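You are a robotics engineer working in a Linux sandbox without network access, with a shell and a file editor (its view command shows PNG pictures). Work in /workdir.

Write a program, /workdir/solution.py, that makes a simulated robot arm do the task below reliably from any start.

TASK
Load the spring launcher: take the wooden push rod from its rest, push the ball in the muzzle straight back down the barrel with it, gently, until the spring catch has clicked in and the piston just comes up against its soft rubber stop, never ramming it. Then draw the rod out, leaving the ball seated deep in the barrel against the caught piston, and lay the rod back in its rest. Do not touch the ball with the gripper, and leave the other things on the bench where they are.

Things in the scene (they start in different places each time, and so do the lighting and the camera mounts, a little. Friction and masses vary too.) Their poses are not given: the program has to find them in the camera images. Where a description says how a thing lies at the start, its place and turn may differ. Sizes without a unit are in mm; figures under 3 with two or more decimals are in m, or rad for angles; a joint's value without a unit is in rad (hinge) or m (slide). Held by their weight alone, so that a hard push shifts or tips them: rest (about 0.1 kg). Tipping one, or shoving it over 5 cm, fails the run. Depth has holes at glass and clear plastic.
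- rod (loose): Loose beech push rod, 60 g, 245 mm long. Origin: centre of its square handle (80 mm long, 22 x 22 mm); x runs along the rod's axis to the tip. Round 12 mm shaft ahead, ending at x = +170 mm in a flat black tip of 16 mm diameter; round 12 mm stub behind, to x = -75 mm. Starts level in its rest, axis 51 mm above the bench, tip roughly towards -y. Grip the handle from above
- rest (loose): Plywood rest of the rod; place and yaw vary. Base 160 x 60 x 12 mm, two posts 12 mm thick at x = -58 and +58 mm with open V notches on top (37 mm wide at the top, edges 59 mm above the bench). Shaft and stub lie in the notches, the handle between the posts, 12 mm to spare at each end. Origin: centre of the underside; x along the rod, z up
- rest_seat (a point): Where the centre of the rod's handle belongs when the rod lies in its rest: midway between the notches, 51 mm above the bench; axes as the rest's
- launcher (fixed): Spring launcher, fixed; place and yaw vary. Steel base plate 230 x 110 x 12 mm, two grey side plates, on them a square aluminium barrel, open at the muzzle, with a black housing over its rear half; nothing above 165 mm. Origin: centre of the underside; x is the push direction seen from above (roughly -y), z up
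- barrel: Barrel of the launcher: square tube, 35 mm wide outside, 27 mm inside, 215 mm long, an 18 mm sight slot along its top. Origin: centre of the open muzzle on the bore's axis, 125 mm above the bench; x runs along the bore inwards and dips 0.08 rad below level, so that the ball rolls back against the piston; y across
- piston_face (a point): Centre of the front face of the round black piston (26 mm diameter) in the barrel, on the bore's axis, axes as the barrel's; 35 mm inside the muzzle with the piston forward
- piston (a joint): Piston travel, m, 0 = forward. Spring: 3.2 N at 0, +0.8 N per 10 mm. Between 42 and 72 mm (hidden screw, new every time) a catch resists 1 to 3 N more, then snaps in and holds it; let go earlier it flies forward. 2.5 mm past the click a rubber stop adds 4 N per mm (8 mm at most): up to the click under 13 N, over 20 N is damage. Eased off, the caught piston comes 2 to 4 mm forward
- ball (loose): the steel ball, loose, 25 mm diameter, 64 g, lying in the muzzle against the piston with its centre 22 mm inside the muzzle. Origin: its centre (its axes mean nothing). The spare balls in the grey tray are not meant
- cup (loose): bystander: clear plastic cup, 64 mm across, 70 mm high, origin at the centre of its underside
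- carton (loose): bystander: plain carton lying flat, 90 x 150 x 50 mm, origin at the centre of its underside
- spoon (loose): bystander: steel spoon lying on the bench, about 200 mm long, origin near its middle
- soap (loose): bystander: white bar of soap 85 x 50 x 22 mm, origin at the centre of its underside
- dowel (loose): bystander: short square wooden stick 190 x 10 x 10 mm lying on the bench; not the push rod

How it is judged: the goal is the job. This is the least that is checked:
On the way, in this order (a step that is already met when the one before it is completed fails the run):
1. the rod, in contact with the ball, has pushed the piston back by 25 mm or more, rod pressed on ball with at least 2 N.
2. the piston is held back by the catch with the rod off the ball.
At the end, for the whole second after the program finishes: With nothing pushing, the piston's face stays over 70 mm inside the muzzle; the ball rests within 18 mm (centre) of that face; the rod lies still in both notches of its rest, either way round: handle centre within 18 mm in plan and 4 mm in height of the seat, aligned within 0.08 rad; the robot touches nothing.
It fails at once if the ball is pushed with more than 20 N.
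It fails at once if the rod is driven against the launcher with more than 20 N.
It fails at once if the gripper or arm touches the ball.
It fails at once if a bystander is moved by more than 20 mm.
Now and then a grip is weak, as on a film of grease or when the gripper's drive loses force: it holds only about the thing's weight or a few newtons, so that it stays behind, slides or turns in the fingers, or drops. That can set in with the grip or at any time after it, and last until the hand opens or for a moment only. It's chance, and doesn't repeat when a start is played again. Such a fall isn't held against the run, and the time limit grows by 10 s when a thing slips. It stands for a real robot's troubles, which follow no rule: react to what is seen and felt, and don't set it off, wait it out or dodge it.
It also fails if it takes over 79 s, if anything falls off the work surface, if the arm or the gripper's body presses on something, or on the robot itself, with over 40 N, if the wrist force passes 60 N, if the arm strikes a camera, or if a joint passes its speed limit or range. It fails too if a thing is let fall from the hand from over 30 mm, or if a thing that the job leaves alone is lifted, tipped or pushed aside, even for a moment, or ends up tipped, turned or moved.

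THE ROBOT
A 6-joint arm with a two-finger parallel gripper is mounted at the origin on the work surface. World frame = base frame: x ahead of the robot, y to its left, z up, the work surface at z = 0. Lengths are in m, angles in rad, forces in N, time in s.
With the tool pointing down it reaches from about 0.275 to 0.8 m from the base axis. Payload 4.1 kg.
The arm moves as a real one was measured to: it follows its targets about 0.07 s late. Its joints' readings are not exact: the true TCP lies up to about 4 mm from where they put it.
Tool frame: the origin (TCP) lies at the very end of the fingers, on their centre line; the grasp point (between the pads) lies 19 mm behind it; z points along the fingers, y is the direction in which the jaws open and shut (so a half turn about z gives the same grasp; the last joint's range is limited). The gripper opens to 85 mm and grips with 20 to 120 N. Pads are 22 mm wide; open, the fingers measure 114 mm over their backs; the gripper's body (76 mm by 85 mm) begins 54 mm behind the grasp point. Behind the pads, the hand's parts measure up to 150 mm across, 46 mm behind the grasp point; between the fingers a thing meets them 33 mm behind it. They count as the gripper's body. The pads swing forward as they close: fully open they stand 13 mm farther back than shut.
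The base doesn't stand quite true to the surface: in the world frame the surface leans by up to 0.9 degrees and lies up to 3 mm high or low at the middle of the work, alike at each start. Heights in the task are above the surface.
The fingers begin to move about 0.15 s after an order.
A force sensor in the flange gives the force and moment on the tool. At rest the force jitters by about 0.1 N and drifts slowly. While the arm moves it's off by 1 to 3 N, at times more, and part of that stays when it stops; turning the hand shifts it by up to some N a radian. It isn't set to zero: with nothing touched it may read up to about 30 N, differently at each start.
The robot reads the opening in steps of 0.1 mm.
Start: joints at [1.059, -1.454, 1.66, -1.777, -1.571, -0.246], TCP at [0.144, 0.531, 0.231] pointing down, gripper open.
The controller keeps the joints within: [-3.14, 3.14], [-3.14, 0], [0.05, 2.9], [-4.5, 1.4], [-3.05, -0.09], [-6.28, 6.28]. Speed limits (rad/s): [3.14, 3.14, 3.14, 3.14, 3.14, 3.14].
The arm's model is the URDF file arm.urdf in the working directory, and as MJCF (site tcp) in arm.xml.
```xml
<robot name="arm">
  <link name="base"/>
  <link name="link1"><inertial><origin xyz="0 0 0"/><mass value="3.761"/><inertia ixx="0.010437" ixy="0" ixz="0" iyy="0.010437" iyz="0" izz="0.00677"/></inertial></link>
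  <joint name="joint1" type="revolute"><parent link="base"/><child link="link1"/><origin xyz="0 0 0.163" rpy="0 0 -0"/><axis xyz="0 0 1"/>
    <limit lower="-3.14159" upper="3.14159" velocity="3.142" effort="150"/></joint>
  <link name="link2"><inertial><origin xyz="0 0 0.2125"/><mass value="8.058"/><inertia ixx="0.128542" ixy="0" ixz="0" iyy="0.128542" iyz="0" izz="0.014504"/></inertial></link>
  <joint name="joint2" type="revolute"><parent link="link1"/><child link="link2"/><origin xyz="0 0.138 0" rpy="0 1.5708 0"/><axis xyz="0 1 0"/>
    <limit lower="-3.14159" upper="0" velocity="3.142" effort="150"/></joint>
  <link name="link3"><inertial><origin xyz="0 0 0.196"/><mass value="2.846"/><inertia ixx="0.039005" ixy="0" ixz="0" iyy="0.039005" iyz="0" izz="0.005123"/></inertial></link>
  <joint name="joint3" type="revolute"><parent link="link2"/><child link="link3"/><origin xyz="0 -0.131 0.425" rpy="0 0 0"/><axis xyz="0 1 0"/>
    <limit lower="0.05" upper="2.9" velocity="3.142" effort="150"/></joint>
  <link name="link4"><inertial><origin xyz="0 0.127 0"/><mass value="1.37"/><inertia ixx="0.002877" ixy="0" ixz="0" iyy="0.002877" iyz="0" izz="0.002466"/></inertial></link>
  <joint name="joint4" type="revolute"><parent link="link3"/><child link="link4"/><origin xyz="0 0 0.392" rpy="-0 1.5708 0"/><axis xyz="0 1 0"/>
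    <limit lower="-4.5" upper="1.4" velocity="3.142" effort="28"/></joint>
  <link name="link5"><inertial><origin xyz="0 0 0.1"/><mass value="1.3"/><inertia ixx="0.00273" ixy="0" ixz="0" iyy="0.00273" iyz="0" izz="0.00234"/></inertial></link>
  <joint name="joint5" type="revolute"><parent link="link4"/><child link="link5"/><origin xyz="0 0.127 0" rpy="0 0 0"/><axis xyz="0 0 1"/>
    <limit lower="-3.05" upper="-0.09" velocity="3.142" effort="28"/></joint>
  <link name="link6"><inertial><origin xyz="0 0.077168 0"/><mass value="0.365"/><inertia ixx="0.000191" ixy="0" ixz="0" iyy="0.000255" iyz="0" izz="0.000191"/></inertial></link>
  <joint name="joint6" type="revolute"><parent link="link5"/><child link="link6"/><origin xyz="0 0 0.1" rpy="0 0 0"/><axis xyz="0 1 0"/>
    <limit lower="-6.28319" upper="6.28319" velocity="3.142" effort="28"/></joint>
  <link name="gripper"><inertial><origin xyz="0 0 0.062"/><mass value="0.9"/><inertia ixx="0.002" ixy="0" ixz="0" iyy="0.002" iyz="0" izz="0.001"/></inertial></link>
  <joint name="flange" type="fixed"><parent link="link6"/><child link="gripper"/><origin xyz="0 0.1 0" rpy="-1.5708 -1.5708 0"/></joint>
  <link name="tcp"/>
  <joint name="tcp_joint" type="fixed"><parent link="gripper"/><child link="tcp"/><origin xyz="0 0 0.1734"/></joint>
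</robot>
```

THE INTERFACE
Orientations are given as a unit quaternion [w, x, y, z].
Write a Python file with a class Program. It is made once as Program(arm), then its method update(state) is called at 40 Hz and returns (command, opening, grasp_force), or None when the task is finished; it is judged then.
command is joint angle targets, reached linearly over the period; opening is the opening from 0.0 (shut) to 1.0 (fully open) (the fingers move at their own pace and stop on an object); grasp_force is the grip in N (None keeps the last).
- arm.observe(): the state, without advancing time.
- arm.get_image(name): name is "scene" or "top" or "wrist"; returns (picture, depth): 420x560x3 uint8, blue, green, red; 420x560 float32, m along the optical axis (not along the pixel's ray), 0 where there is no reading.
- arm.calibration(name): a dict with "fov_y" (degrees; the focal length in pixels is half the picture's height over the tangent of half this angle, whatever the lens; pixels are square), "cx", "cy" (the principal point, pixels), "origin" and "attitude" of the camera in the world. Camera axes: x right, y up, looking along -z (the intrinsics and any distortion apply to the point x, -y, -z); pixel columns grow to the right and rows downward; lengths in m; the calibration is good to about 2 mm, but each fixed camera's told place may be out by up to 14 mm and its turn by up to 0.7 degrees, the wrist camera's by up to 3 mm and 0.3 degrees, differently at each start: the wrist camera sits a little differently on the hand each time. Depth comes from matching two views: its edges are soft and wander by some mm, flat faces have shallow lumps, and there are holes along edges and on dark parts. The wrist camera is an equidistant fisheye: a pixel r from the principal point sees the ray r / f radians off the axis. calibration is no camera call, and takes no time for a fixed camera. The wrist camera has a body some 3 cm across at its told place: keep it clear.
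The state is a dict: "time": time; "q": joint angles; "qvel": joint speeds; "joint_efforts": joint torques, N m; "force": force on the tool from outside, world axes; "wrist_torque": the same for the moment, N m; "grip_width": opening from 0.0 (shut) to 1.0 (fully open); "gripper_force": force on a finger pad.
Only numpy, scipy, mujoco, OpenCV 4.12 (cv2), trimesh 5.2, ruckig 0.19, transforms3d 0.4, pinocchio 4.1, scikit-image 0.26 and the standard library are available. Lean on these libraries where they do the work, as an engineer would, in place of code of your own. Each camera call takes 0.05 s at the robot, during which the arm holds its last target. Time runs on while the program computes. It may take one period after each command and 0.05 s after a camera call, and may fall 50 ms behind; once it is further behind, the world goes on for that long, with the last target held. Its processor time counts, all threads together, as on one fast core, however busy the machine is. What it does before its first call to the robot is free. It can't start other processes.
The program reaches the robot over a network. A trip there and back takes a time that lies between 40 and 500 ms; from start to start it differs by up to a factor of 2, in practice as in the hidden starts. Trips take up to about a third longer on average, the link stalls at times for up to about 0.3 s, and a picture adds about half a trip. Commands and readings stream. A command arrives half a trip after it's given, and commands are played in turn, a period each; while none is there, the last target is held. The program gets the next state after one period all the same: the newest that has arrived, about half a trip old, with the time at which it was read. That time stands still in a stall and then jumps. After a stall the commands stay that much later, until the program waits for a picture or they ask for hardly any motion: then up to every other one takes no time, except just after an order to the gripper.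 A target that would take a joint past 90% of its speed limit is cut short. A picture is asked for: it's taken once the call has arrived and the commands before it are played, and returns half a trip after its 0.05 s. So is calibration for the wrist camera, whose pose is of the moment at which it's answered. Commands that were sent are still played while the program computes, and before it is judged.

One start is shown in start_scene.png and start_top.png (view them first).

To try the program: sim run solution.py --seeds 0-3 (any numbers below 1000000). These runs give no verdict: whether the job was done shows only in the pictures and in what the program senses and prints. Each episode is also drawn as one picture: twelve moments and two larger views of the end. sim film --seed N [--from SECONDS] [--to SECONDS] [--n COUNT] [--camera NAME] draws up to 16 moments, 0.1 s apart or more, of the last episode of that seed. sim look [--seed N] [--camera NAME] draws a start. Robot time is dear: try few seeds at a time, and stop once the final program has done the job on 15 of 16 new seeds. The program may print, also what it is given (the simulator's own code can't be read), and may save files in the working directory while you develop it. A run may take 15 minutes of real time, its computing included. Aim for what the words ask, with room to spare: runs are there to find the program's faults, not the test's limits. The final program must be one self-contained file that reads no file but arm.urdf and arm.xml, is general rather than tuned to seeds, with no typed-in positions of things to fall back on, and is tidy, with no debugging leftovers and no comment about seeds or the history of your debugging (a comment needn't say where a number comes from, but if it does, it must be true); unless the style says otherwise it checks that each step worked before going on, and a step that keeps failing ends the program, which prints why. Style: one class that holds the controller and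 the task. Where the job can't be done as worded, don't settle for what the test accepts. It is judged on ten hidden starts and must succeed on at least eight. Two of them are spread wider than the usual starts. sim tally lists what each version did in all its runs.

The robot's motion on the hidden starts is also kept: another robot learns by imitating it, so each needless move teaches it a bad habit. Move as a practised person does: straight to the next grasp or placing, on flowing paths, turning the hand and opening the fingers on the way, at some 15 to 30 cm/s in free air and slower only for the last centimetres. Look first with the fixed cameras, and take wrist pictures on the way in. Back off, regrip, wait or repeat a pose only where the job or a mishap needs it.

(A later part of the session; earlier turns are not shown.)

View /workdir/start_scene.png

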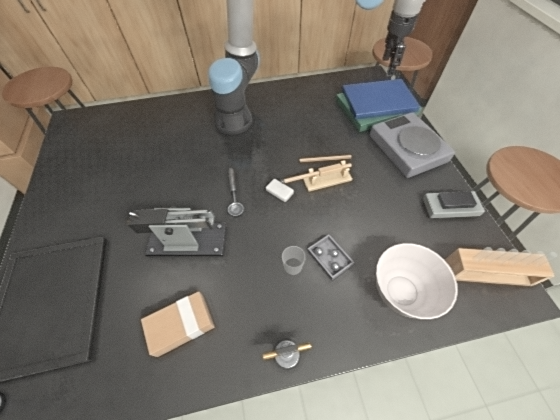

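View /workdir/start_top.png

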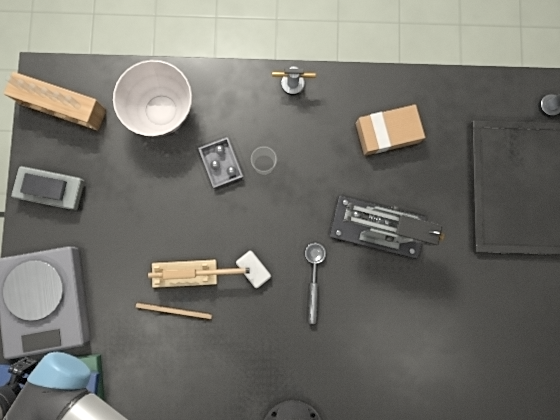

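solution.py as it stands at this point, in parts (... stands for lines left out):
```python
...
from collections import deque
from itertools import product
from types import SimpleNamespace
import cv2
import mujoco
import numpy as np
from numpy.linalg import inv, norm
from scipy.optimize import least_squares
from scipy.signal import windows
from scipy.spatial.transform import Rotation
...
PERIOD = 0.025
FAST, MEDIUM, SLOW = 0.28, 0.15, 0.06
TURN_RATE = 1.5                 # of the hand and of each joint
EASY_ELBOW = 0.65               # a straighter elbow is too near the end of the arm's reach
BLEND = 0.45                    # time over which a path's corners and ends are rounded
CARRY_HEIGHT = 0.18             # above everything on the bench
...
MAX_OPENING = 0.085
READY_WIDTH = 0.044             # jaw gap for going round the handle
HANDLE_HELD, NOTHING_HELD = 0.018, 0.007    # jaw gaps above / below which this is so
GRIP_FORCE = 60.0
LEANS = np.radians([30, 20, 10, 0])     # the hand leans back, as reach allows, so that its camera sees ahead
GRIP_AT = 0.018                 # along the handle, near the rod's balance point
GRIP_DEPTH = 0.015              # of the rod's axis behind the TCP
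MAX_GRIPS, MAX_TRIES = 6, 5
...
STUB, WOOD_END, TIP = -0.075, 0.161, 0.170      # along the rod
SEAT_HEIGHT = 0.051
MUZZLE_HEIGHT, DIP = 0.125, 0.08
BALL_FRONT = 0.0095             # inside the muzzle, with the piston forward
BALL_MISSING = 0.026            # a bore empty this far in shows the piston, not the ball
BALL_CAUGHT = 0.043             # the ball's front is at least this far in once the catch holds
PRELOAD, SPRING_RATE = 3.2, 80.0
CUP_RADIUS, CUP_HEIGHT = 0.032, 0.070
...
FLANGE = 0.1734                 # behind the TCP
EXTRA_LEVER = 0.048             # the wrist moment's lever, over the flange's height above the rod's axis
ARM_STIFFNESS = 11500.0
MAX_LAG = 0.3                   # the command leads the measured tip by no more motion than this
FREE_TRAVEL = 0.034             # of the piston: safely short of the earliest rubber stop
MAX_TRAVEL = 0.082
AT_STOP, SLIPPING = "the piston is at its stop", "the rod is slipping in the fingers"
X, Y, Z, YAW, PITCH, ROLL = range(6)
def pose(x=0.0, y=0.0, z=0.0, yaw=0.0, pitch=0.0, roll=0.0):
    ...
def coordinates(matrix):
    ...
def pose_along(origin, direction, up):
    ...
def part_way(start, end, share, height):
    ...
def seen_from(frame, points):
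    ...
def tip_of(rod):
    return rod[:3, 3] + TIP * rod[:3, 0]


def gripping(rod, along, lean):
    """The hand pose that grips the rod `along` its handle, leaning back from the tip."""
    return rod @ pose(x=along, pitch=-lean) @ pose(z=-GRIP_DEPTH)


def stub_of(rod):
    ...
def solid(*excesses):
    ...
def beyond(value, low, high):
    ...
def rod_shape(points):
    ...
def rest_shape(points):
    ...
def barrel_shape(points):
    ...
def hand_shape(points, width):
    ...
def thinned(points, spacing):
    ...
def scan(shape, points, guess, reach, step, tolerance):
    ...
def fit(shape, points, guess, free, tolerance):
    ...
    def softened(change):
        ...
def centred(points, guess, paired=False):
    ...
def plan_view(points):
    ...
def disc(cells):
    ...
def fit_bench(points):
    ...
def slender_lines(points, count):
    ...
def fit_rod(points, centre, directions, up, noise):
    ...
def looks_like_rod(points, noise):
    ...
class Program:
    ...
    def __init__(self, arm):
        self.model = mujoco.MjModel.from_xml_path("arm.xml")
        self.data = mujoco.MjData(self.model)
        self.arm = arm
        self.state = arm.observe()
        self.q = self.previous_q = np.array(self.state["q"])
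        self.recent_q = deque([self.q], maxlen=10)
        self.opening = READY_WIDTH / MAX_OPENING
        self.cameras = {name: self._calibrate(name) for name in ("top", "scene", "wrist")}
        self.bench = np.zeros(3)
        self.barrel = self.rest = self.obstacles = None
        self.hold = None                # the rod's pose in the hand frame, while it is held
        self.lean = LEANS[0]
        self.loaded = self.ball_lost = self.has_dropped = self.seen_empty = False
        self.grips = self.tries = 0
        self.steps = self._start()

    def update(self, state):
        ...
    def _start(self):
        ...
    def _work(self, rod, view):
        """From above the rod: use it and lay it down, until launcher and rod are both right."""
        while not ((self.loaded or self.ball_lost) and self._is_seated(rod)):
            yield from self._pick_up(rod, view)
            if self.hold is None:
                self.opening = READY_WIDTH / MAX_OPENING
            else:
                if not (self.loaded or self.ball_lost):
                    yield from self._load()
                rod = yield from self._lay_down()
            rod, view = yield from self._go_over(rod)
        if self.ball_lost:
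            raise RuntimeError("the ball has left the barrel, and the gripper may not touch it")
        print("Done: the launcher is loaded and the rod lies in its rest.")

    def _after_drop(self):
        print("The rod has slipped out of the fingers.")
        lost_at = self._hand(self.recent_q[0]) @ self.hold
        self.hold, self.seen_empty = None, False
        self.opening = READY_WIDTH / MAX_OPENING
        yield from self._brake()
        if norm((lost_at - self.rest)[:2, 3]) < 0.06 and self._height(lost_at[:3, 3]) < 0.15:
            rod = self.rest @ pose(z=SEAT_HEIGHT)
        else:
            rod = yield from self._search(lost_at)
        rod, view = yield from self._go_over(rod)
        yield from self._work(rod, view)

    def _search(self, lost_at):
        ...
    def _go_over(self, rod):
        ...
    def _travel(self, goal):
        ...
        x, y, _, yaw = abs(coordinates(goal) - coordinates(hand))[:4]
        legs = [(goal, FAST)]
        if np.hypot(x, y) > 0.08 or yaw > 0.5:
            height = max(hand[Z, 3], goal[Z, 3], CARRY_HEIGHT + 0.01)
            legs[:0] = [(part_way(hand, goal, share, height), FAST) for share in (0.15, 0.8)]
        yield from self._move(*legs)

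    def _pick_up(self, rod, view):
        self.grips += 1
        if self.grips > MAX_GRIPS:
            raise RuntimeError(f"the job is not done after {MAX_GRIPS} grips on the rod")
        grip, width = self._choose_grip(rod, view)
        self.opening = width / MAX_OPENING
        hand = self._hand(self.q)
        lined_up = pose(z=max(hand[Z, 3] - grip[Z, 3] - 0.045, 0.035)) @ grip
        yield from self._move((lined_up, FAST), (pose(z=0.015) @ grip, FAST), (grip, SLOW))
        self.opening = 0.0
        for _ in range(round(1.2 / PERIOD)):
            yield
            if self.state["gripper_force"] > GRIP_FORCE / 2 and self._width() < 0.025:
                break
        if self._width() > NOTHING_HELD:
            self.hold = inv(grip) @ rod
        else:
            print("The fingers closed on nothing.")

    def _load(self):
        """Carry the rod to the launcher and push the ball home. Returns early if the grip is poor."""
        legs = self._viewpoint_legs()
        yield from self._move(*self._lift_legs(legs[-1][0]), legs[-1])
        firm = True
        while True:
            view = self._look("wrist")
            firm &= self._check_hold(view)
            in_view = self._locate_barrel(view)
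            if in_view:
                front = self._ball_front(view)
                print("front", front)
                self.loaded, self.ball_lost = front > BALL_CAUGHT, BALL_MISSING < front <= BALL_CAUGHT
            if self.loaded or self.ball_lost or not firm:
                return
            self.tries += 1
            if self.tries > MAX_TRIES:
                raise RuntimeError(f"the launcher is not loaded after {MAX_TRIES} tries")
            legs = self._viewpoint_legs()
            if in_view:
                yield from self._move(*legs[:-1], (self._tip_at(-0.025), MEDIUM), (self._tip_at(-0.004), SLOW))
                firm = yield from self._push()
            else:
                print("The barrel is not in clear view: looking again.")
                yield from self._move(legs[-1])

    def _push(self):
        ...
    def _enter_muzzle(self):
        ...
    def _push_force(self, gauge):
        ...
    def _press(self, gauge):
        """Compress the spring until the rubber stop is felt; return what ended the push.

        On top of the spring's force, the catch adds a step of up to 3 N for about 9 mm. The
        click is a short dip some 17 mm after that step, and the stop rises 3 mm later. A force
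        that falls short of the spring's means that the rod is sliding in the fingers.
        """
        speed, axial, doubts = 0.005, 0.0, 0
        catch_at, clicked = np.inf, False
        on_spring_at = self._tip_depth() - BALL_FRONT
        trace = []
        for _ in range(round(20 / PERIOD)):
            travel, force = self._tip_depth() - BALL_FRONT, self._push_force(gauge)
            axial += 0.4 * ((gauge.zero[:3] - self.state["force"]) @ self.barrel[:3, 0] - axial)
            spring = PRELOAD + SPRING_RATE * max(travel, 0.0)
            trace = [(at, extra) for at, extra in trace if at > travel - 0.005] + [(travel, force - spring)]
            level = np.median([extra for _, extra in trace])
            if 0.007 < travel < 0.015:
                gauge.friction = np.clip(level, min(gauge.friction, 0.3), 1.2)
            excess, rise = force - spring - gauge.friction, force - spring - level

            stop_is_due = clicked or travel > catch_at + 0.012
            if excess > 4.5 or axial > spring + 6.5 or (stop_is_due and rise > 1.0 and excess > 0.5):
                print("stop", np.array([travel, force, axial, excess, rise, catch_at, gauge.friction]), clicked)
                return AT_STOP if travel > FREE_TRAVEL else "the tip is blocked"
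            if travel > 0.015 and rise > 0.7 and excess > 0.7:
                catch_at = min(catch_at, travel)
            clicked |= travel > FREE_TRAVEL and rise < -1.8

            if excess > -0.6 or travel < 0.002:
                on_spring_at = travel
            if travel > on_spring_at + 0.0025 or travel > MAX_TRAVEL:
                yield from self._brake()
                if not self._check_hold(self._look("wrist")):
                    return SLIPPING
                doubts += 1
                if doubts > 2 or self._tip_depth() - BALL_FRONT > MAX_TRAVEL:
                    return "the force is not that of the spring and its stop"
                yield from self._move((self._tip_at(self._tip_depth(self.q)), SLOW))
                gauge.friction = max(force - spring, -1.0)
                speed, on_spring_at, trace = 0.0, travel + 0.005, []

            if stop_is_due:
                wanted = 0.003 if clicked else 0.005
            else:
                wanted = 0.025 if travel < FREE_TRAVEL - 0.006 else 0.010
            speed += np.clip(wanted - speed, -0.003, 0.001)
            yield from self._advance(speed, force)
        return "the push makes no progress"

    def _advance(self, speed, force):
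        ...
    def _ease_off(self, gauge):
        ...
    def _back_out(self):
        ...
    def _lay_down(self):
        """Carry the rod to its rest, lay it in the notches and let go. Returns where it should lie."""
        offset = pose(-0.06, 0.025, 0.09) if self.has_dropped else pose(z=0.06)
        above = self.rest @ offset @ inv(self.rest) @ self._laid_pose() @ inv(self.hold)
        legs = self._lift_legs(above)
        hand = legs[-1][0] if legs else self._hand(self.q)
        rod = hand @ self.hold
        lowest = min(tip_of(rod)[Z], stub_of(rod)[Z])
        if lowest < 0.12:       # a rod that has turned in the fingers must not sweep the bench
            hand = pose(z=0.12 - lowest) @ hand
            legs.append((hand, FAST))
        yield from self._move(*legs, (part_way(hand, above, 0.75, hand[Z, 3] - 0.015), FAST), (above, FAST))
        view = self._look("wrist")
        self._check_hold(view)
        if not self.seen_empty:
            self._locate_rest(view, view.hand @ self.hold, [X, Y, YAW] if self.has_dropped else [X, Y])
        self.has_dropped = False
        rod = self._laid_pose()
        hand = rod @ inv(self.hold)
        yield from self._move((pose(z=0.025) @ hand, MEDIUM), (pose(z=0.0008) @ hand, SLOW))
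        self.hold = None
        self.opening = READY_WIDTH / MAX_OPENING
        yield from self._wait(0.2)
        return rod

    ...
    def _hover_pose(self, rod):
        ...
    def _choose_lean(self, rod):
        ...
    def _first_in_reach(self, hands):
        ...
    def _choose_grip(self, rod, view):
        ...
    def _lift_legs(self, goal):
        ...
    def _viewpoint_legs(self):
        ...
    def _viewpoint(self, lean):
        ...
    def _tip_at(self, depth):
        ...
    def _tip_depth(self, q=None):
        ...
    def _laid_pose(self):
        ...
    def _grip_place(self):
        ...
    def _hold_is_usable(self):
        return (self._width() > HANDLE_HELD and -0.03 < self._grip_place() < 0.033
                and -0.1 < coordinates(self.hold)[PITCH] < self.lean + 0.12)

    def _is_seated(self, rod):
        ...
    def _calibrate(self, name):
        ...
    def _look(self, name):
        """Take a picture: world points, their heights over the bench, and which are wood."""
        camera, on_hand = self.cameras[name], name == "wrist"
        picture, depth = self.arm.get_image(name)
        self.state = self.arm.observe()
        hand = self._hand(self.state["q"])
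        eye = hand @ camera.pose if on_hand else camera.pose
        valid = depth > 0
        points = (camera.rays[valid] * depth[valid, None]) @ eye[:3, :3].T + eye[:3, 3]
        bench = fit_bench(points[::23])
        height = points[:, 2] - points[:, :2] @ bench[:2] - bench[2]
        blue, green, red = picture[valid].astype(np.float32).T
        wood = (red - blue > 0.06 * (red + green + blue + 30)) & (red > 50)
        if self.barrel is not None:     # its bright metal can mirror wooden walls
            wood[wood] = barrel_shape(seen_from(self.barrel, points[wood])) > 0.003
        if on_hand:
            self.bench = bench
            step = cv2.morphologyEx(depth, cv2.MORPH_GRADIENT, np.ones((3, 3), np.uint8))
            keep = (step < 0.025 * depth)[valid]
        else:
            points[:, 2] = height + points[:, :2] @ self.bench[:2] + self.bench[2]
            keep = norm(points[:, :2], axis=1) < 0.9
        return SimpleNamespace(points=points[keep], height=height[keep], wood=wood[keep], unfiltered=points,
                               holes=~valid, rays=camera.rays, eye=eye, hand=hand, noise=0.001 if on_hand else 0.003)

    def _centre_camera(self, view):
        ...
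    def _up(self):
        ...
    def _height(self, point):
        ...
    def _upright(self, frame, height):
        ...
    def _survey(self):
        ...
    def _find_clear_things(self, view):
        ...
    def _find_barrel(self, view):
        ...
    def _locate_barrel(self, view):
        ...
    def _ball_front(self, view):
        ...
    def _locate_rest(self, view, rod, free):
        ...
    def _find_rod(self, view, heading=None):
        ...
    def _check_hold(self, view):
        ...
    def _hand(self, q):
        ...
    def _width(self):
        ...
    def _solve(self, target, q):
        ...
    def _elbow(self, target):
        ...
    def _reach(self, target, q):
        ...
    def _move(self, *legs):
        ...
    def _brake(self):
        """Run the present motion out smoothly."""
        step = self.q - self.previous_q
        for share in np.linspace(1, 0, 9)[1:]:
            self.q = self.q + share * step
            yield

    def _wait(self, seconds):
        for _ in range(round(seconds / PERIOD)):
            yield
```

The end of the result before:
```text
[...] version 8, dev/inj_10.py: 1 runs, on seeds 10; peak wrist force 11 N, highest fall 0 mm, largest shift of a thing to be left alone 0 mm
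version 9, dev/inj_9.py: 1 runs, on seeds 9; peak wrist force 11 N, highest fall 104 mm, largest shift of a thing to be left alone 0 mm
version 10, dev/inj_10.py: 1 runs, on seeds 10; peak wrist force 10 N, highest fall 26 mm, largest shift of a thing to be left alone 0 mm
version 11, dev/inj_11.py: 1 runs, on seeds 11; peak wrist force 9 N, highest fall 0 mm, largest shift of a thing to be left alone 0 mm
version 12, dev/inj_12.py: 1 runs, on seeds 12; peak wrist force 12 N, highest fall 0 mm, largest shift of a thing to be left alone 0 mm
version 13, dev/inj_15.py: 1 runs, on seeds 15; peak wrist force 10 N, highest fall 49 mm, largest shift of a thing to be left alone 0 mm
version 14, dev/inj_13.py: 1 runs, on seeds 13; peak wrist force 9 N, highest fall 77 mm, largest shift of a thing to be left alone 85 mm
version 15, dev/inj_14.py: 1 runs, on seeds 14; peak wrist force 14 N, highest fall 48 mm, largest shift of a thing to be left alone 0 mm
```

```bash
cd /workdir; python3 - <<'E'
exec(open('/workdir/dev/ed.py').read())
import re
s=re.sub(r'^ *print\("(rod|rest|hold|barrel|front|pads|stop)",.*\n','',s,flags=re.M)
between("            yield from self._pick_up(rod, view)\n","            rod, view = yield from self._go_over(rod)\n        if self.ball",'''            if (yield from self._pick_up(rod, view)):
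                if not (self.loaded or self.ball_lost) and self._hold_is_usable():
                    yield from self._load()
                rod = yield from self._lay_down()
            yield from self._let_go()
''')
between("        for _ in range(round(1.2 / PERIOD)):","    def _load(self):",'''        for _ in range(round(1.0 / PERIOD)):
            yield
            if self.state["gripper_force"] > GRIP_FORCE / 2 and HANDLE_HELD < self._width() < 0.025:
                self.hold = inv(grip) @ rod
                return True
        print("The fingers have not closed firmly on the handle.")
        return False

    def _let_go(self):
        self.hold = None
        self.opening = READY_WIDTH / MAX_OPENING
        for _ in range(round(0.2 / PERIOD)):        # until the fingers begin to move
            yield

''')
rep('''    def _pick_up(self, rod, view):
''','''    def _pick_up(self, rod, view):
        """Go down and grip the handle. Returns whether the fingers hold it."""
''')
rep('''        self.hold = None
        self.opening = READY_WIDTH / MAX_OPENING
        yield from self._wait(0.2)
        return rod
''','''        return rod
''')
rep("Carry the rod to its rest, lay it in the notches and let go. Returns where it should lie.","Carry the rod to its rest and lower it into the notches. Returns its pose there.")
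s=s[:s.index("\n    def _wait(self")]
rep('''        return (self._width() > HANDLE_HELD and -0.03 < self._grip_place() < 0.033
                and -0.1''','''        return (self._width() > HANDLE_HELD and self.state["gripper_force"] > GRIP_FORCE / 3
                and -0.03 < self._grip_place() < 0.033 and -0.1''')
rep('''                    yield from self._brake()
                    return False
''','''                    yield from self._brake()
                    return False
                self.loaded = True
''')
rep("norm(points[:, :2], axis=1) < 0.9","norm(points[:, :2], axis=1) < 1.0")
save()
E
sed -n '225,$p' solution.py; awk 'length>120{print FILENAME": "FNR}' solution.py
```

```text
    away = (points ** 2).sum(axis=1)[:, None] - 2 * points @ middle.T + (middle ** 2).sum(axis=1) - along ** 2
    core = (abs(along) < 0.16) & (away < 0.011 ** 2)
    crowd = (abs(along) < 0.16) & (away > 0.018 ** 2) & (away < 0.03 ** 2)
    score = core.sum(axis=0) - crowd.sum(axis=0)
    for _ in range(count):
        if score.max(initial=0) < 25:
            return
        members = core[:, score.argmax()]
        centre = points[members].mean(axis=0)
        yield centre, np.linalg.svd(points[members] - centre, full_matrices=False)[2][0]
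        score[core[members].sum(axis=0) > 0.4 * core.sum(axis=0)] = 0


def fit_rod(points, centre, directions, up, noise):
    """Fit the rod to wooden points along a line; return its pose and the points round it."""
    x, y, z = seen_from(pose_along(centre, directions[0], up), points).T
    near = thinned(points[(abs(x) < 0.2) & (np.hypot(y, z) < 0.02)], 0.002)
    fits = []
    for direction in directions:
        rod = pose_along(centre, direction, up) @ pose(x=-0.04, z=-0.006)
        for reach, step, tolerance in ((0.1, 0.005, 0.006), (0.02, 0.001, 2.5 * noise)):
            rod, misfit = scan(rod_shape, near[::3], rod, (reach, 0.0), step, tolerance)
            rod = fit(rod_shape, near[::2], rod, [X, Y, Z, YAW, PITCH], tolerance / 1.5)
        fits.append((misfit, rod))
    rod = min(fits, key=lambda entry: entry[0])[1]
    x, y, z = seen_from(rod, near).T
    clear_of_posts = abs(abs(x) - 0.058) > 0.016
    rod = centred(near[(z > 0) & (abs(y) < np.where(abs(x) < 0.04, 0.015, 0.009)) & clear_of_posts], rod)
    handle_top = x[(abs(x - 0.025) < 0.022) & (abs(y) < 0.006) & (z > 0.0085)]
    if len(handle_top) > 40:        # soft edges end the handle's top 1 mm short
        rod = rod @ pose(x=np.clip(np.percentile(handle_top, 98) - 0.039, -0.005, 0.005))
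    return pose_along(rod[:3, 3], rod[:3, 0], up), near


def looks_like_rod(points, noise):
    """Whether points in a fitted rod's frame show a handle and a shaft, each of the right width."""
    x, y, z = points.T
    handle = y[(abs(x) < 0.038) & (z > 0.002)]
    shaft = y[(x > 0.07) & (x < WOOD_END) & (z > -0.003)]
    return (len(handle) > 80 and 0.0035 < handle.std() < 0.0078
            and len(shaft) > 30 and shaft.std() < 0.0038 + noise / 2)


class Program:
    """The task is written as generators that yield once per control period."""

    def __init__(self, arm):
        self.model = mujoco.MjModel.from_xml_path("arm.xml")
        self.data = mujoco.MjData(self.model)
        self.arm = arm
        self.state = arm.observe()
        self.q = self.previous_q = np.array(self.state["q"])
        self.recent_q = deque([self.q], maxlen=10)
        self.opening = READY_WIDTH / MAX_OPENING
        self.cameras = {name: self._calibrate(name) for name in ("top", "scene", "wrist")}
        self.bench = np.zeros(3)
        self.barrel = self.rest = self.obstacles = None
        self.hold = None                # the rod's pose in the hand frame, while it is held
        self.lean = LEANS[0]
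        self.loaded = self.ball_lost = self.has_dropped = self.seen_empty = False
        self.grips = self.tries = 0
        self.steps = self._start()

    def update(self, state):
        self.state = state
        self.recent_q.append(state["q"])
        if self.hold is not None and (self._width() < NOTHING_HELD or self.seen_empty):
            self.steps = self._after_drop()
        q = self.q
        try:
            next(self.steps)
        except StopIteration:
            return None
        except RuntimeError as reason:
            print(f"Giving up: {reason}.")
            return None
        self.previous_q = q
        return self.q, self.opening, GRIP_FORCE

    # ---- The task

    def _start(self):
        rough = self._survey()
        self.lean = self._choose_lean(rough)
        yield from self._move((self._hover_pose(rough), FAST))
        view = self._look("wrist")
        self._centre_camera(view)
        rod = self._find_rod(view, heading=rough[:3, 0])
        if rod is None:
            raise RuntimeError("the rod is not where the fixed cameras showed it")
        correction = rod[:3, 3] - rough[:3, 3]      # the fixed camera errs alike for all things
        self.barrel[:3, 3] += correction
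        self.obstacles += correction
        self.rest = self._upright(rod, 0.0)
        self._locate_rest(view, rod, [X])
        yield from self._work(rod, view)

    def _work(self, rod, view):
        """From above the rod: use it and lay it down, until launcher and rod are both right."""
        while not ((self.loaded or self.ball_lost) and self._is_seated(rod)):
            if (yield from self._pick_up(rod, view)):
                if not (self.loaded or self.ball_lost) and self._hold_is_usable():
                    yield from self._load()
                rod = yield from self._lay_down()
            yield from self._let_go()
            rod, view = yield from self._go_over(rod)
        if self.ball_lost:
            raise RuntimeError("the ball has left the barrel, and the gripper may not touch it")
        print("Done: the launcher is loaded and the rod lies in its rest.")

    def _after_drop(self):
        print("The rod has slipped out of the fingers.")
        lost_at = self._hand(self.recent_q[0]) @ self.hold
        self.hold, self.seen_empty = None, False
        self.opening = READY_WIDTH / MAX_OPENING
        yield from self._brake()
        if norm((lost_at - self.rest)[:2, 3]) < 0.06 and self._height(lost_at[:3, 3]) < 0.15:
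            rod = self.rest @ pose(z=SEAT_HEIGHT)
        else:
            rod = yield from self._search(lost_at)
        rod, view = yield from self._go_over(rod)
        yield from self._work(rod, view)

    def _search(self, lost_at):
        """Find a lost rod, looking down on where it was lost from ever farther off."""
        self.has_dropped = True
        for back, height in ((0.2, 0.22), (0.35, 0.32)):
            above = self._upright(lost_at, height)
            yield from self._travel(self._first_in_reach(above @ pose(x=-back * lean, pitch=-lean) for lean in LEANS))
            for name in ("wrist", "scene", "top"):
                rod = self._find_rod(self._look(name))
                if rod is not None:
                    return rod
        raise RuntimeError("the rod is nowhere to be seen")

    def _go_over(self, rod):
        """Bring the hand over the rod and measure it from there."""
        for _ in range(3):
            yield from self._travel(self._hover_pose(rod))
            view = self._look("wrist")
            seen = self._find_rod(view)
            if seen is None:
                rod = yield from self._search(rod)
            elif norm(tip_of(seen) - tip_of(rod)) > 0.06 or abs(seen_from(rod, seen[:3, 3])[Y]) > 0.03:
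                rod = seen
            else:
                if rest_shape(seen_from(self.rest, seen[:3, 3])) < 0.05 and not self._is_seated(seen):
                    self._locate_rest(view, seen, [X, Y, YAW])
                return seen, view
        raise RuntimeError("the rod cannot be seen properly from above")

    def _travel(self, goal):
        """Move the empty hand to a pose, rising before and sinking after any long way across."""
        hand = self._hand(self.q)
        x, y, _, yaw = abs(coordinates(goal) - coordinates(hand))[:4]
        legs = [(goal, FAST)]
        if np.hypot(x, y) > 0.08 or yaw > 0.5:
            height = max(hand[Z, 3], goal[Z, 3], CARRY_HEIGHT + 0.01)
            legs[:0] = [(part_way(hand, goal, share, height), FAST) for share in (0.15, 0.8)]
        yield from self._move(*legs)

    def _pick_up(self, rod, view):
        """Go down and grip the handle. Returns whether the fingers hold it."""
        self.grips += 1
        if self.grips > MAX_GRIPS:
            raise RuntimeError(f"the job is not done after {MAX_GRIPS} grips on the rod")
        grip, width = self._choose_grip(rod, view)
        self.opening = width / MAX_OPENING
        hand = self._hand(self.q)
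        lined_up = pose(z=max(hand[Z, 3] - grip[Z, 3] - 0.045, 0.035)) @ grip
        yield from self._move((lined_up, FAST), (pose(z=0.015) @ grip, FAST), (grip, SLOW))
        self.opening = 0.0
        for _ in range(round(1.0 / PERIOD)):
            yield
            if self.state["gripper_force"] > GRIP_FORCE / 2 and HANDLE_HELD < self._width() < 0.025:
                self.hold = inv(grip) @ rod
                return True
        print("The fingers have not closed firmly on the handle.")
        return False

    def _let_go(self):
        self.hold = None
        self.opening = READY_WIDTH / MAX_OPENING
        for _ in range(round(0.2 / PERIOD)):        # until the fingers begin to move
            yield

    def _load(self):
        """Carry the rod to the launcher and push the ball home. Returns early if the grip is poor."""
        legs = self._viewpoint_legs()
        yield from self._move(*self._lift_legs(legs[-1][0]), legs[-1])
        firm = True
        while True:
            view = self._look("wrist")
            firm &= self._check_hold(view)
            in_view = self._locate_barrel(view)
            if in_view:
                front = self._ball_front(view)
                self.loaded, self.ball_lost = front > BALL_CAUGHT, BALL_MISSING < front <= BALL_CAUGHT
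            if self.loaded or self.ball_lost or not firm:
                return
            self.tries += 1
            if self.tries > MAX_TRIES:
                raise RuntimeError(f"the launcher is not loaded after {MAX_TRIES} tries")
            legs = self._viewpoint_legs()
            if in_view:
                yield from self._move(*legs[:-1], (self._tip_at(-0.025), MEDIUM), (self._tip_at(-0.004), SLOW))
                firm = yield from self._push()
            else:
                print("The barrel is not in clear view: looking again.")
                yield from self._move(legs[-1])

    def _push(self):
        """Push the piston to its stop, feel that the catch holds, and draw the rod out.

        Returns whether the grip stayed firm.
        """
        gauge = yield from self._enter_muzzle()
        outcome = "the tip is blocked"
        for _ in range(0 if gauge is None else 3):
            outcome = yield from self._press(gauge)
            if outcome != AT_STOP:
                break
            if (yield from self._ease_off(gauge)):
                return True
            outcome = "the catch does not hold"
            print("The catch is not holding yet.")
        print(f"Backing out of the barrel: {outcome}.")
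        yield from self._back_out()
        return outcome != SLIPPING

    def _enter_muzzle(self):
        """Creep past the muzzle's rim. Returns the zeroed force gauge, or None if the tip is blocked."""
        readings, gauge = [], None
        while self._tip_depth() < 0.001:
            if self._tip_depth() < -0.0025 or gauge is None:
                readings.append(np.r_[self.state["force"], self.state["wrist_torque"]])
                gauge = SimpleNamespace(zero=np.median(readings[-5:], axis=0), friction=0.4)
            elif abs(self._push_force(gauge)) > 2.0:
                return None
            yield from self._advance(0.009, 0.0)
        return gauge

    def _push_force(self, gauge):
        """The push on the tip, from the wrist moment, which is far steadier than the force reading."""
        lever = seen_from(self.hold, np.array([0, 0, FLANGE]))[Z] + EXTRA_LEVER
        return (self.state["wrist_torque"] - gauge.zero[3:]) @ self.barrel[:3, 1] / lever

    def _press(self, gauge):
        """Compress the spring until the rubber stop is felt; return what ended the push.

        On top of the spring's force, the catch adds a step of up to 3 N for about 9 mm. The
        click is a short dip some 17 mm after that step, and the stop rises 3 mm later. A force
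        that falls short of the spring's means that the rod is sliding in the fingers.
        """
        speed, axial, doubts = 0.005, 0.0, 0
        catch_at, clicked = np.inf, False
        on_spring_at = self._tip_depth() - BALL_FRONT
        trace = []
        for _ in range(round(20 / PERIOD)):
            travel, force = self._tip_depth() - BALL_FRONT, self._push_force(gauge)
            axial += 0.4 * ((gauge.zero[:3] - self.state["force"]) @ self.barrel[:3, 0] - axial)
            spring = PRELOAD + SPRING_RATE * max(travel, 0.0)
            trace = [(at, extra) for at, extra in trace if at > travel - 0.005] + [(travel, force - spring)]
            level = np.median([extra for _, extra in trace])
            if 0.007 < travel < 0.015:
                gauge.friction = np.clip(level, min(gauge.friction, 0.3), 1.2)
            excess, rise = force - spring - gauge.friction, force - spring - level

            stop_is_due = clicked or travel > catch_at + 0.012
            if excess > 4.5 or axial > spring + 6.5 or (stop_is_due and rise > 1.0 and excess > 0.5):
                return AT_STOP if travel > FREE_TRAVEL else "the tip is blocked"
            if travel > 0.015 and rise > 0.7 and excess > 0.7:
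                catch_at = min(catch_at, travel)
            clicked |= travel > FREE_TRAVEL and rise < -1.8

            if excess > -0.6 or travel < 0.002:
                on_spring_at = travel
            if travel > on_spring_at + 0.0025 or travel > MAX_TRAVEL:
                yield from self._brake()
                if not self._check_hold(self._look("wrist")):
                    return SLIPPING
                doubts += 1
                if doubts > 2 or self._tip_depth() - BALL_FRONT > MAX_TRAVEL:
                    return "the force is not that of the spring and its stop"
                yield from self._move((self._tip_at(self._tip_depth(self.q)), SLOW))
                gauge.friction = max(force - spring, -1.0)
                speed, on_spring_at, trace = 0.0, travel + 0.005, []

            if stop_is_due:
                wanted = 0.003 if clicked else 0.005
            else:
                wanted = 0.025 if travel < FREE_TRAVEL - 0.006 else 0.010
            speed += np.clip(wanted - speed, -0.003, 0.001)
            yield from self._advance(speed, force)
        return "the push makes no progress"

    def _advance(self, speed, force):
        """One period along the bore, never far ahead of where the tip was last measured."""
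        depth = self._tip_depth(self.q)
        limit = self._tip_depth() + max(force, 0.0) / ARM_STIFFNESS + speed * MAX_LAG
        self.q = self._reach(self._tip_at(np.clip(limit, depth, depth + speed * PERIOD)), self.q)
        yield

    def _ease_off(self, gauge):
        """Draw the rod out, slowly at first. Stops and returns False if the spring follows it."""
        stop = self._tip_depth()
        checked = False
        for _ in self._move((self._tip_at(stop - 0.011), 0.02), (self._tip_at(-0.035), MEDIUM),
                            *self._viewpoint_legs()):
            yield
            if not checked and self._tip_depth() < stop - 0.006:
< truncated lines 312-448 >
...           return self.rest @ pose(x=-back, z=SEAT_HEIGHT)
        handle_on_rear_post = self.rest @ pose(x=0.064, z=SEAT_HEIGHT, pitch=0.11)
        return handle_on_rear_post @ pose(x=-0.064 - np.clip(back, 0.022, 0.065))

    def _grip_place(self):
        """How far along the rod the fingers' centre line crosses it."""
        return -self.hold[X, 3] / self.hold[X, 0]

    def _hold_is_usable(self):
        return (self._width() > HANDLE_HELD and self.state["gripper_force"] > GRIP_FORCE / 3
                and -0.03 < self._grip_place() < 0.033 and -0.1 < coordinates(self.hold)[PITCH] < self.lean + 0.12)

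    def _is_seated(self, rod):
        x, y, z = seen_from(self.rest, rod[:3, 3])
        return (abs(x) < 0.014 and abs(y) < 0.005 and abs(z - SEAT_HEIGHT) < 0.003
                and norm(np.cross(rod[:3, 0], self.rest[:3, 0])) < 0.05)

    # ---- Perception

    def _calibrate(self, name):
        """A camera's pixel rays and its pose, in the hand frame for the wrist camera."""
        told = self.arm.calibration(name)
        focal = 210 / np.tan(np.radians(told["fov_y"]) / 2)
        row, column = np.mgrid[:420, :560].astype(np.float32)
        right, up = (column - told["cx"]) / focal, (told["cy"] - row) / focal
        eye = pose(*told["origin"])
        eye[:3, :3] = Rotation.from_quat(told["attitude"], scalar_first=True).as_matrix()
        if name == "wrist":
            angle = np.maximum(np.hypot(right, up), 1e-6)
            right, up = right * np.tan(angle) / angle, up * np.tan(angle) / angle
            eye = inv(self._hand(self.state["q"])) @ eye
        return SimpleNamespace(rays=np.dstack([right, up, -np.ones_like(up)]), pose=eye)

    def _look(self, name):
        """Take a picture: world points, their heights over the bench, and which are wood."""
        camera, on_hand = self.cameras[name], name == "wrist"
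        picture, depth = self.arm.get_image(name)
        self.state = self.arm.observe()
        hand = self._hand(self.state["q"])
        eye = hand @ camera.pose if on_hand else camera.pose
        valid = depth > 0
        points = (camera.rays[valid] * depth[valid, None]) @ eye[:3, :3].T + eye[:3, 3]
        bench = fit_bench(points[::23])
        height = points[:, 2] - points[:, :2] @ bench[:2] - bench[2]
        blue, green, red = picture[valid].astype(np.float32).T
        wood = (red - blue > 0.06 * (red + green + blue + 30)) & (red > 50)
        if self.barrel is not None:     # its bright metal can mirror wooden walls
            wood[wood] = barrel_shape(seen_from(self.barrel, points[wood])) > 0.003
        if on_hand:
            self.bench = bench
            step = cv2.morphologyEx(depth, cv2.MORPH_GRADIENT, np.ones((3, 3), np.uint8))
            keep = (step < 0.025 * depth)[valid]
        else:
            points[:, 2] = height + points[:, :2] @ self.bench[:2] + self.bench[2]
            keep = norm(points[:, :2], axis=1) < 1.0
        return SimpleNamespace(points=points[keep], height=height[keep], wood=wood[keep], unfiltered=points,
                               holes=~valid, rays=camera.rays, eye=eye, hand=hand, noise=0.001 if on_hand else 0.003)

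    def _centre_camera(self, view):
        """Correct the wrist camera's sideways place: the pads' faces must be symmetric."""
        x, y, z = seen_from(view.hand, view.unfiltered).T
        faces = []
        for side in (1, -1):
            across = y[(abs(x) < 0.008) & (abs(z - 0.024) < 0.012) & (abs(side * y - self._width() / 2) < 0.006)]
            if len(across) < 30:
                return
            crowding = (abs(across - across[:, None]) < 0.0006).sum(axis=1)
            faces.append(across[crowding.argmax()])
        error = np.mean(faces)
        self.cameras["wrist"].pose[Y, 3] -= error
        view.points -= error * view.hand[:3, 1]

    def _up(self):
        normal = np.r_[-self.bench[:2], 1.0]
        return normal / norm(normal)

    def _height(self, point):
        return point[2] - self.bench @ [point[0], point[1], 1.0]

    def _upright(self, frame, height):
        """A pose with the place and heading of `frame`, square to the bench and `height` above it."""
        up, place, heading = self._up(), frame[:3, 3], frame[:3, 0]
        return pose_along(place + up * (height - self._height(place)), heading - up * (up @ heading), up)

    def _survey(self):
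        """Find the barrel, the rod and all tall things roughly, with a fixed camera. Returns the rod's pose."""
        for name in ("top", "scene"):
            view = self._look(name)
            self.barrel = self._find_barrel(view)
            rod = self._find_rod(view, heading=np.array([0, -1, 0]))
            if self.barrel is not None and rod is not None:
                rod = self._upright(rod, SEAT_HEIGHT)
                tall = thinned(view.points[(view.height > 0.035) & (view.height < 0.17)], 0.005)
                tall = tall[rod_shape(seen_from(rod, tall)) > 0.03]
                self.obstacles = np.vstack([tall, *self._find_clear_things(view)])
                return rod
        raise RuntimeError("the fixed cameras do not show both the launcher and the rod")

    def _find_clear_things(self, view):
        """Points round whatever leaves a thick, cup-sized hole in the depth picture."""
        holes = view.holes.astype(np.uint8)
        _, labels, boxes, _ = cv2.connectedComponentsWithStats(holes)
        thick = np.bincount(labels[cv2.erode(holes, np.ones((3, 3), np.uint8)) > 0], minlength=len(boxes))
        outline = np.array([[CUP_RADIUS * np.cos(angle), CUP_RADIUS * np.sin(angle), level * CUP_HEIGHT]
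                            for angle in np.linspace(0, 2 * np.pi, 50) for level in np.linspace(-0.5, 0.5, 8)])
        for left, top, width, height, _ in boxes[thick > 50]:
            if 18 < min(width, height) and max(width, height) < 45:
                ray = view.eye[:3, :3] @ view.rays[top + height // 2, left + width // 2]
                yield outline + view.eye[:3, 3] + ray * (CUP_HEIGHT / 2 - view.eye[Z, 3]) / ray[Z]

    def _find_barrel(self, view):
        """The barrel is the long, narrow thing at its height; the muzzle is its +y end."""
        points = view.points[(view.height > 0.118) & (view.height < 0.17)]
        occupied, cells = plan_view(points)
        labels = cv2.connectedComponents(cv2.dilate(occupied, disc(2)))[1][cells]
        for label in np.argsort(-np.bincount(labels)):
            blob = thinned(points[labels == label] * [1, 1, 0], 0.005)
            if len(blob) < 150:
                continue
            axis = np.linalg.svd(blob - blob.mean(axis=0), full_matrices=False)[2][0]
            frame = pose_along(blob.mean(axis=0), -axis * np.sign(axis[1]), [0, 0, 1])
            low, high = np.percentile(seen_from(frame, blob), [0.5, 99.5], axis=0)
            if 0.19 < high[X] - low[X] < 0.27 and high[Y] - low[Y] < 0.1:
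                return self._upright(frame @ pose(x=low[X]), MUZZLE_HEIGHT) @ pose(pitch=DIP)
        return None

    def _locate_barrel(self, view):
        """Measure the barrel: depth and height from its shape, side and yaw from its two top rails.

        Returns whether both rails were seen well enough to aim by.
        """
        barrel = self._upright(self.barrel, MUZZLE_HEIGHT) @ pose(pitch=DIP)
        rod = view.hand @ self.hold
        points = view.points[(view.height > 0.1) & (view.height < 0.152)]
        x, y, _ = seen_from(barrel, points).T
        points = thinned(points[(x > -0.04) & (x < 0.13) & (abs(y) < 0.06)], 0.0015)
        points = points[rod_shape(seen_from(rod, points)) > 0.012]
        if len(points) < 200:
            raise RuntimeError("the muzzle is not where the fixed cameras showed it")
        self.barrel, _ = scan(barrel_shape, points[::10], barrel, (0.03, 0.03), 0.003, 0.003)
        for tolerance in (0.003, 0.002, 0.001, 0.001):
            near = points[abs(barrel_shape(seen_from(self.barrel, points))) < 2.5 * tolerance]
            self.barrel = fit(barrel_shape, near, self.barrel, [X, Z], tolerance)
            x, y, z = seen_from(self.barrel, points).T
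            rails = (abs(x - 0.06) < 0.046) & (abs(abs(y) - 0.013) < 0.006 + tolerance) & (abs(z - 0.0175) < 0.002)
            fewer, more = sorted([(y[rails] > 0).sum(), (y[rails] < 0).sum()])
            if fewer < 30:
                return False
            self.barrel = centred(points[rails], self.barrel, paired=True)
        return fewer > more / 2 and abs(self._height(self.barrel[:3, 3]) - MUZZLE_HEIGHT) < 0.003

    def _ball_front(self, view):
        """How far in the first thing in the bore is, as seen through the sight slot."""
        x, y, z = seen_from(self.barrel, view.points).T
        in_bore = np.sort(x[(x > 0.004) & (abs(y) < 0.005) & (z > -0.006) & (z < 0.014)])
        return in_bore[15] if len(in_bore) > 15 else np.inf

    def _locate_rest(self, view, rod, free):
        """Measure the `free` coordinates of the rest, and take them over if it has clearly moved."""
        rest = self._upright(self.rest, 0.0)
        reach, turns, enough = (0.03, np.linspace(-0.3, 0.3, 7), 800) if YAW in free else (0.015, [0.0], 150)
        points = thinned(view.points[view.wood & (view.height > 0.008) & (view.height < 0.062)], 0.002)
        points = points[(rod_shape(seen_from(rod, points)) > 0.003) & (rest_shape(seen_from(rest, points)) < reach)]
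        if len(points) < enough:
            return
        rest, _ = min((scan(rest_shape, points[::len(points) // 150], rest @ pose(yaw=turn),
                            (reach, reach * (Y in free)), reach / 6, 0.004) for turn in turns),
                      key=lambda entry: entry[1])
        rest = fit(rest_shape, points, rest, free, 0.002)
        x, y, _, yaw, _, _ = coordinates(inv(self.rest) @ rest)
        if np.hypot(x, y) > 0.003 or abs(yaw) > 0.04:
            self.rest = rest

    def _find_rod(self, view, heading=None):
        """The pose of the loose rod, or None. Other wooden things lack its handle or its shaft.

        Broad things are left out, and at first so are low ones, such as the rest's base.
        """
        wood = view.wood & (view.height > 0.004) & (view.height < 0.17)
        points, raised = view.points[wood], view.height[wood] > 0.03
        broad = cv2.morphologyEx(plan_view(points[raised])[0], cv2.MORPH_CLOSE, disc(7))
        broad = cv2.dilate(cv2.erode(broad, disc(11)), disc(17))
        narrow = broad[plan_view(points)[1]] == 0
        for points in (points[narrow & raised], points[narrow]):
            for centre, axis in slender_lines(points, count=4):
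                directions = [axis, -axis] if heading is None else [axis * np.sign(axis @ heading)]
                rod, near = fit_rod(points, centre, directions, self._up(), view.noise)
                if self._height(rod[:3, 3]) > 0.006 and looks_like_rod(seen_from(rod, near), view.noise):
                    return rod
        return None

    def _check_hold(self, view):
        """Measure the rod in the fingers. Returns whether it has stayed put and can be pushed with."""
        expected, up = self.hold, np.array([0, 0, 1])
        points = seen_from(view.hand, view.points[view.wood & (view.height > 0.065)])
        points = points[(abs(points[:, Y]) < 0.016) & (norm(points, axis=1) < 0.23)]
        x, y, z = points.T
        if ((abs(x) < 0.02) & (abs(y) < 0.006) & (abs(z - 0.025) < 0.025)).sum() < 20:
            self.seen_empty = True
            return False
        line = next(slender_lines(points, count=1), None)
        if line is None:
            return False
        centre, axis = line
        rod, near = fit_rod(points, centre, [axis * np.sign(axis @ expected[:3, 0])], up, view.noise)
        if self._width() < HANDLE_HELD:
            rod = rod @ pose(x=np.percentile(seen_from(rod, near)[:, X], 99.5) - WOOD_END)
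        side = (rod @ pose(x=0.12))[Y, 3]       # the pads keep the rod square to them
        self.hold = pose(rod[X, 3], side, rod[Z, 3], pitch=coordinates(rod)[PITCH])
        x, _, z, _, pitch, _ = coordinates(inv(expected) @ self.hold)
        if np.hypot(x, z) > 0.005 or abs(pitch) > 0.06:
            print(f"The rod has moved {1000 * np.hypot(x, z):.0f} mm and {abs(pitch):.2f} rad in the fingers.")
            return False
        return self._hold_is_usable()

    # ---- Motion

    def _hand(self, q):
        self.data.qpos[:] = q
        mujoco.mj_kinematics(self.model, self.data)
        matrix = np.eye(4)
        matrix[:3] = np.c_[self.data.site_xmat[0].reshape(3, 3) * [1, -1, -1], self.data.site_xpos[0]]
        return matrix

    def _width(self):
        return self.state["grip_width"] * MAX_OPENING

    def _solve(self, target, q):
        """Joint angles for a hand pose, found from `q`; None if it is out of reach."""
        q, jacobian = q.copy(), np.zeros((6, 6))
        low, high = self.model.jnt_range.T
        for _ in range(30):
            hand = self._hand(q)
            turn = Rotation.from_matrix(target[:3, :3] @ hand[:3, :3].T).as_rotvec()
            error = np.r_[target[:3, 3] - hand[:3, 3], turn]
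            if norm(error) < 1e-6:
                return q
            mujoco.mj_comPos(self.model, self.data)
            mujoco.mj_jacSite(self.model, self.data, jacobian[:3], jacobian[3:], 0)
            step = np.linalg.solve(jacobian, error)
            q = np.clip(q + step / max(abs(step).max() / 0.4, 1.0), low + 0.05, high - 0.05)
        return None

    def _elbow(self, target):
        """How far the elbow is bent at a hand pose: 0 if that is out of reach."""
        q = self._solve(target, self.q)
        return 0.0 if q is None else q[2]

    def _reach(self, target, q):
        q = self._solve(target, q)
        if q is None:
            raise RuntimeError("the arm cannot reach where it has to go")
        return q

    def _move(self, *legs):
        """Flow through legs of (hand pose, speed) and come to rest at the last."""
        knots, times, q = [coordinates(self._hand(self.q))], [0.0], self.q
        for target, speed in legs:
            knots.append(coordinates(target))
            change = knots[-1] - knots[-2]
            q, last_q = self._reach(target, q), q
            turn = max(norm(change[3:]), abs(q - last_q)[:5].max())
            times.append(times[-1] + max(norm(change[:3]) / speed, turn / TURN_RATE, 1e-3))
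        window = windows.hann(round(BLEND / PERIOD))[1:-1]
        ticks = np.arange(2 - len(window), np.ceil(times[-1] / PERIOD) + len(window)) * PERIOD
        path = [np.convolve(np.interp(ticks, times, values), window / window.sum(), "valid")
                for values in np.transpose(knots)]
        for point in np.transpose(path):
            self.q = self._reach(pose(*point), self.q)
            yield

    def _brake(self):
        """Run the present motion out smoothly."""
        step = self.q - self.previous_q
        for share in np.linspace(1, 0, 9)[1:]:
            self.q = self.q + share * step
            yield
```

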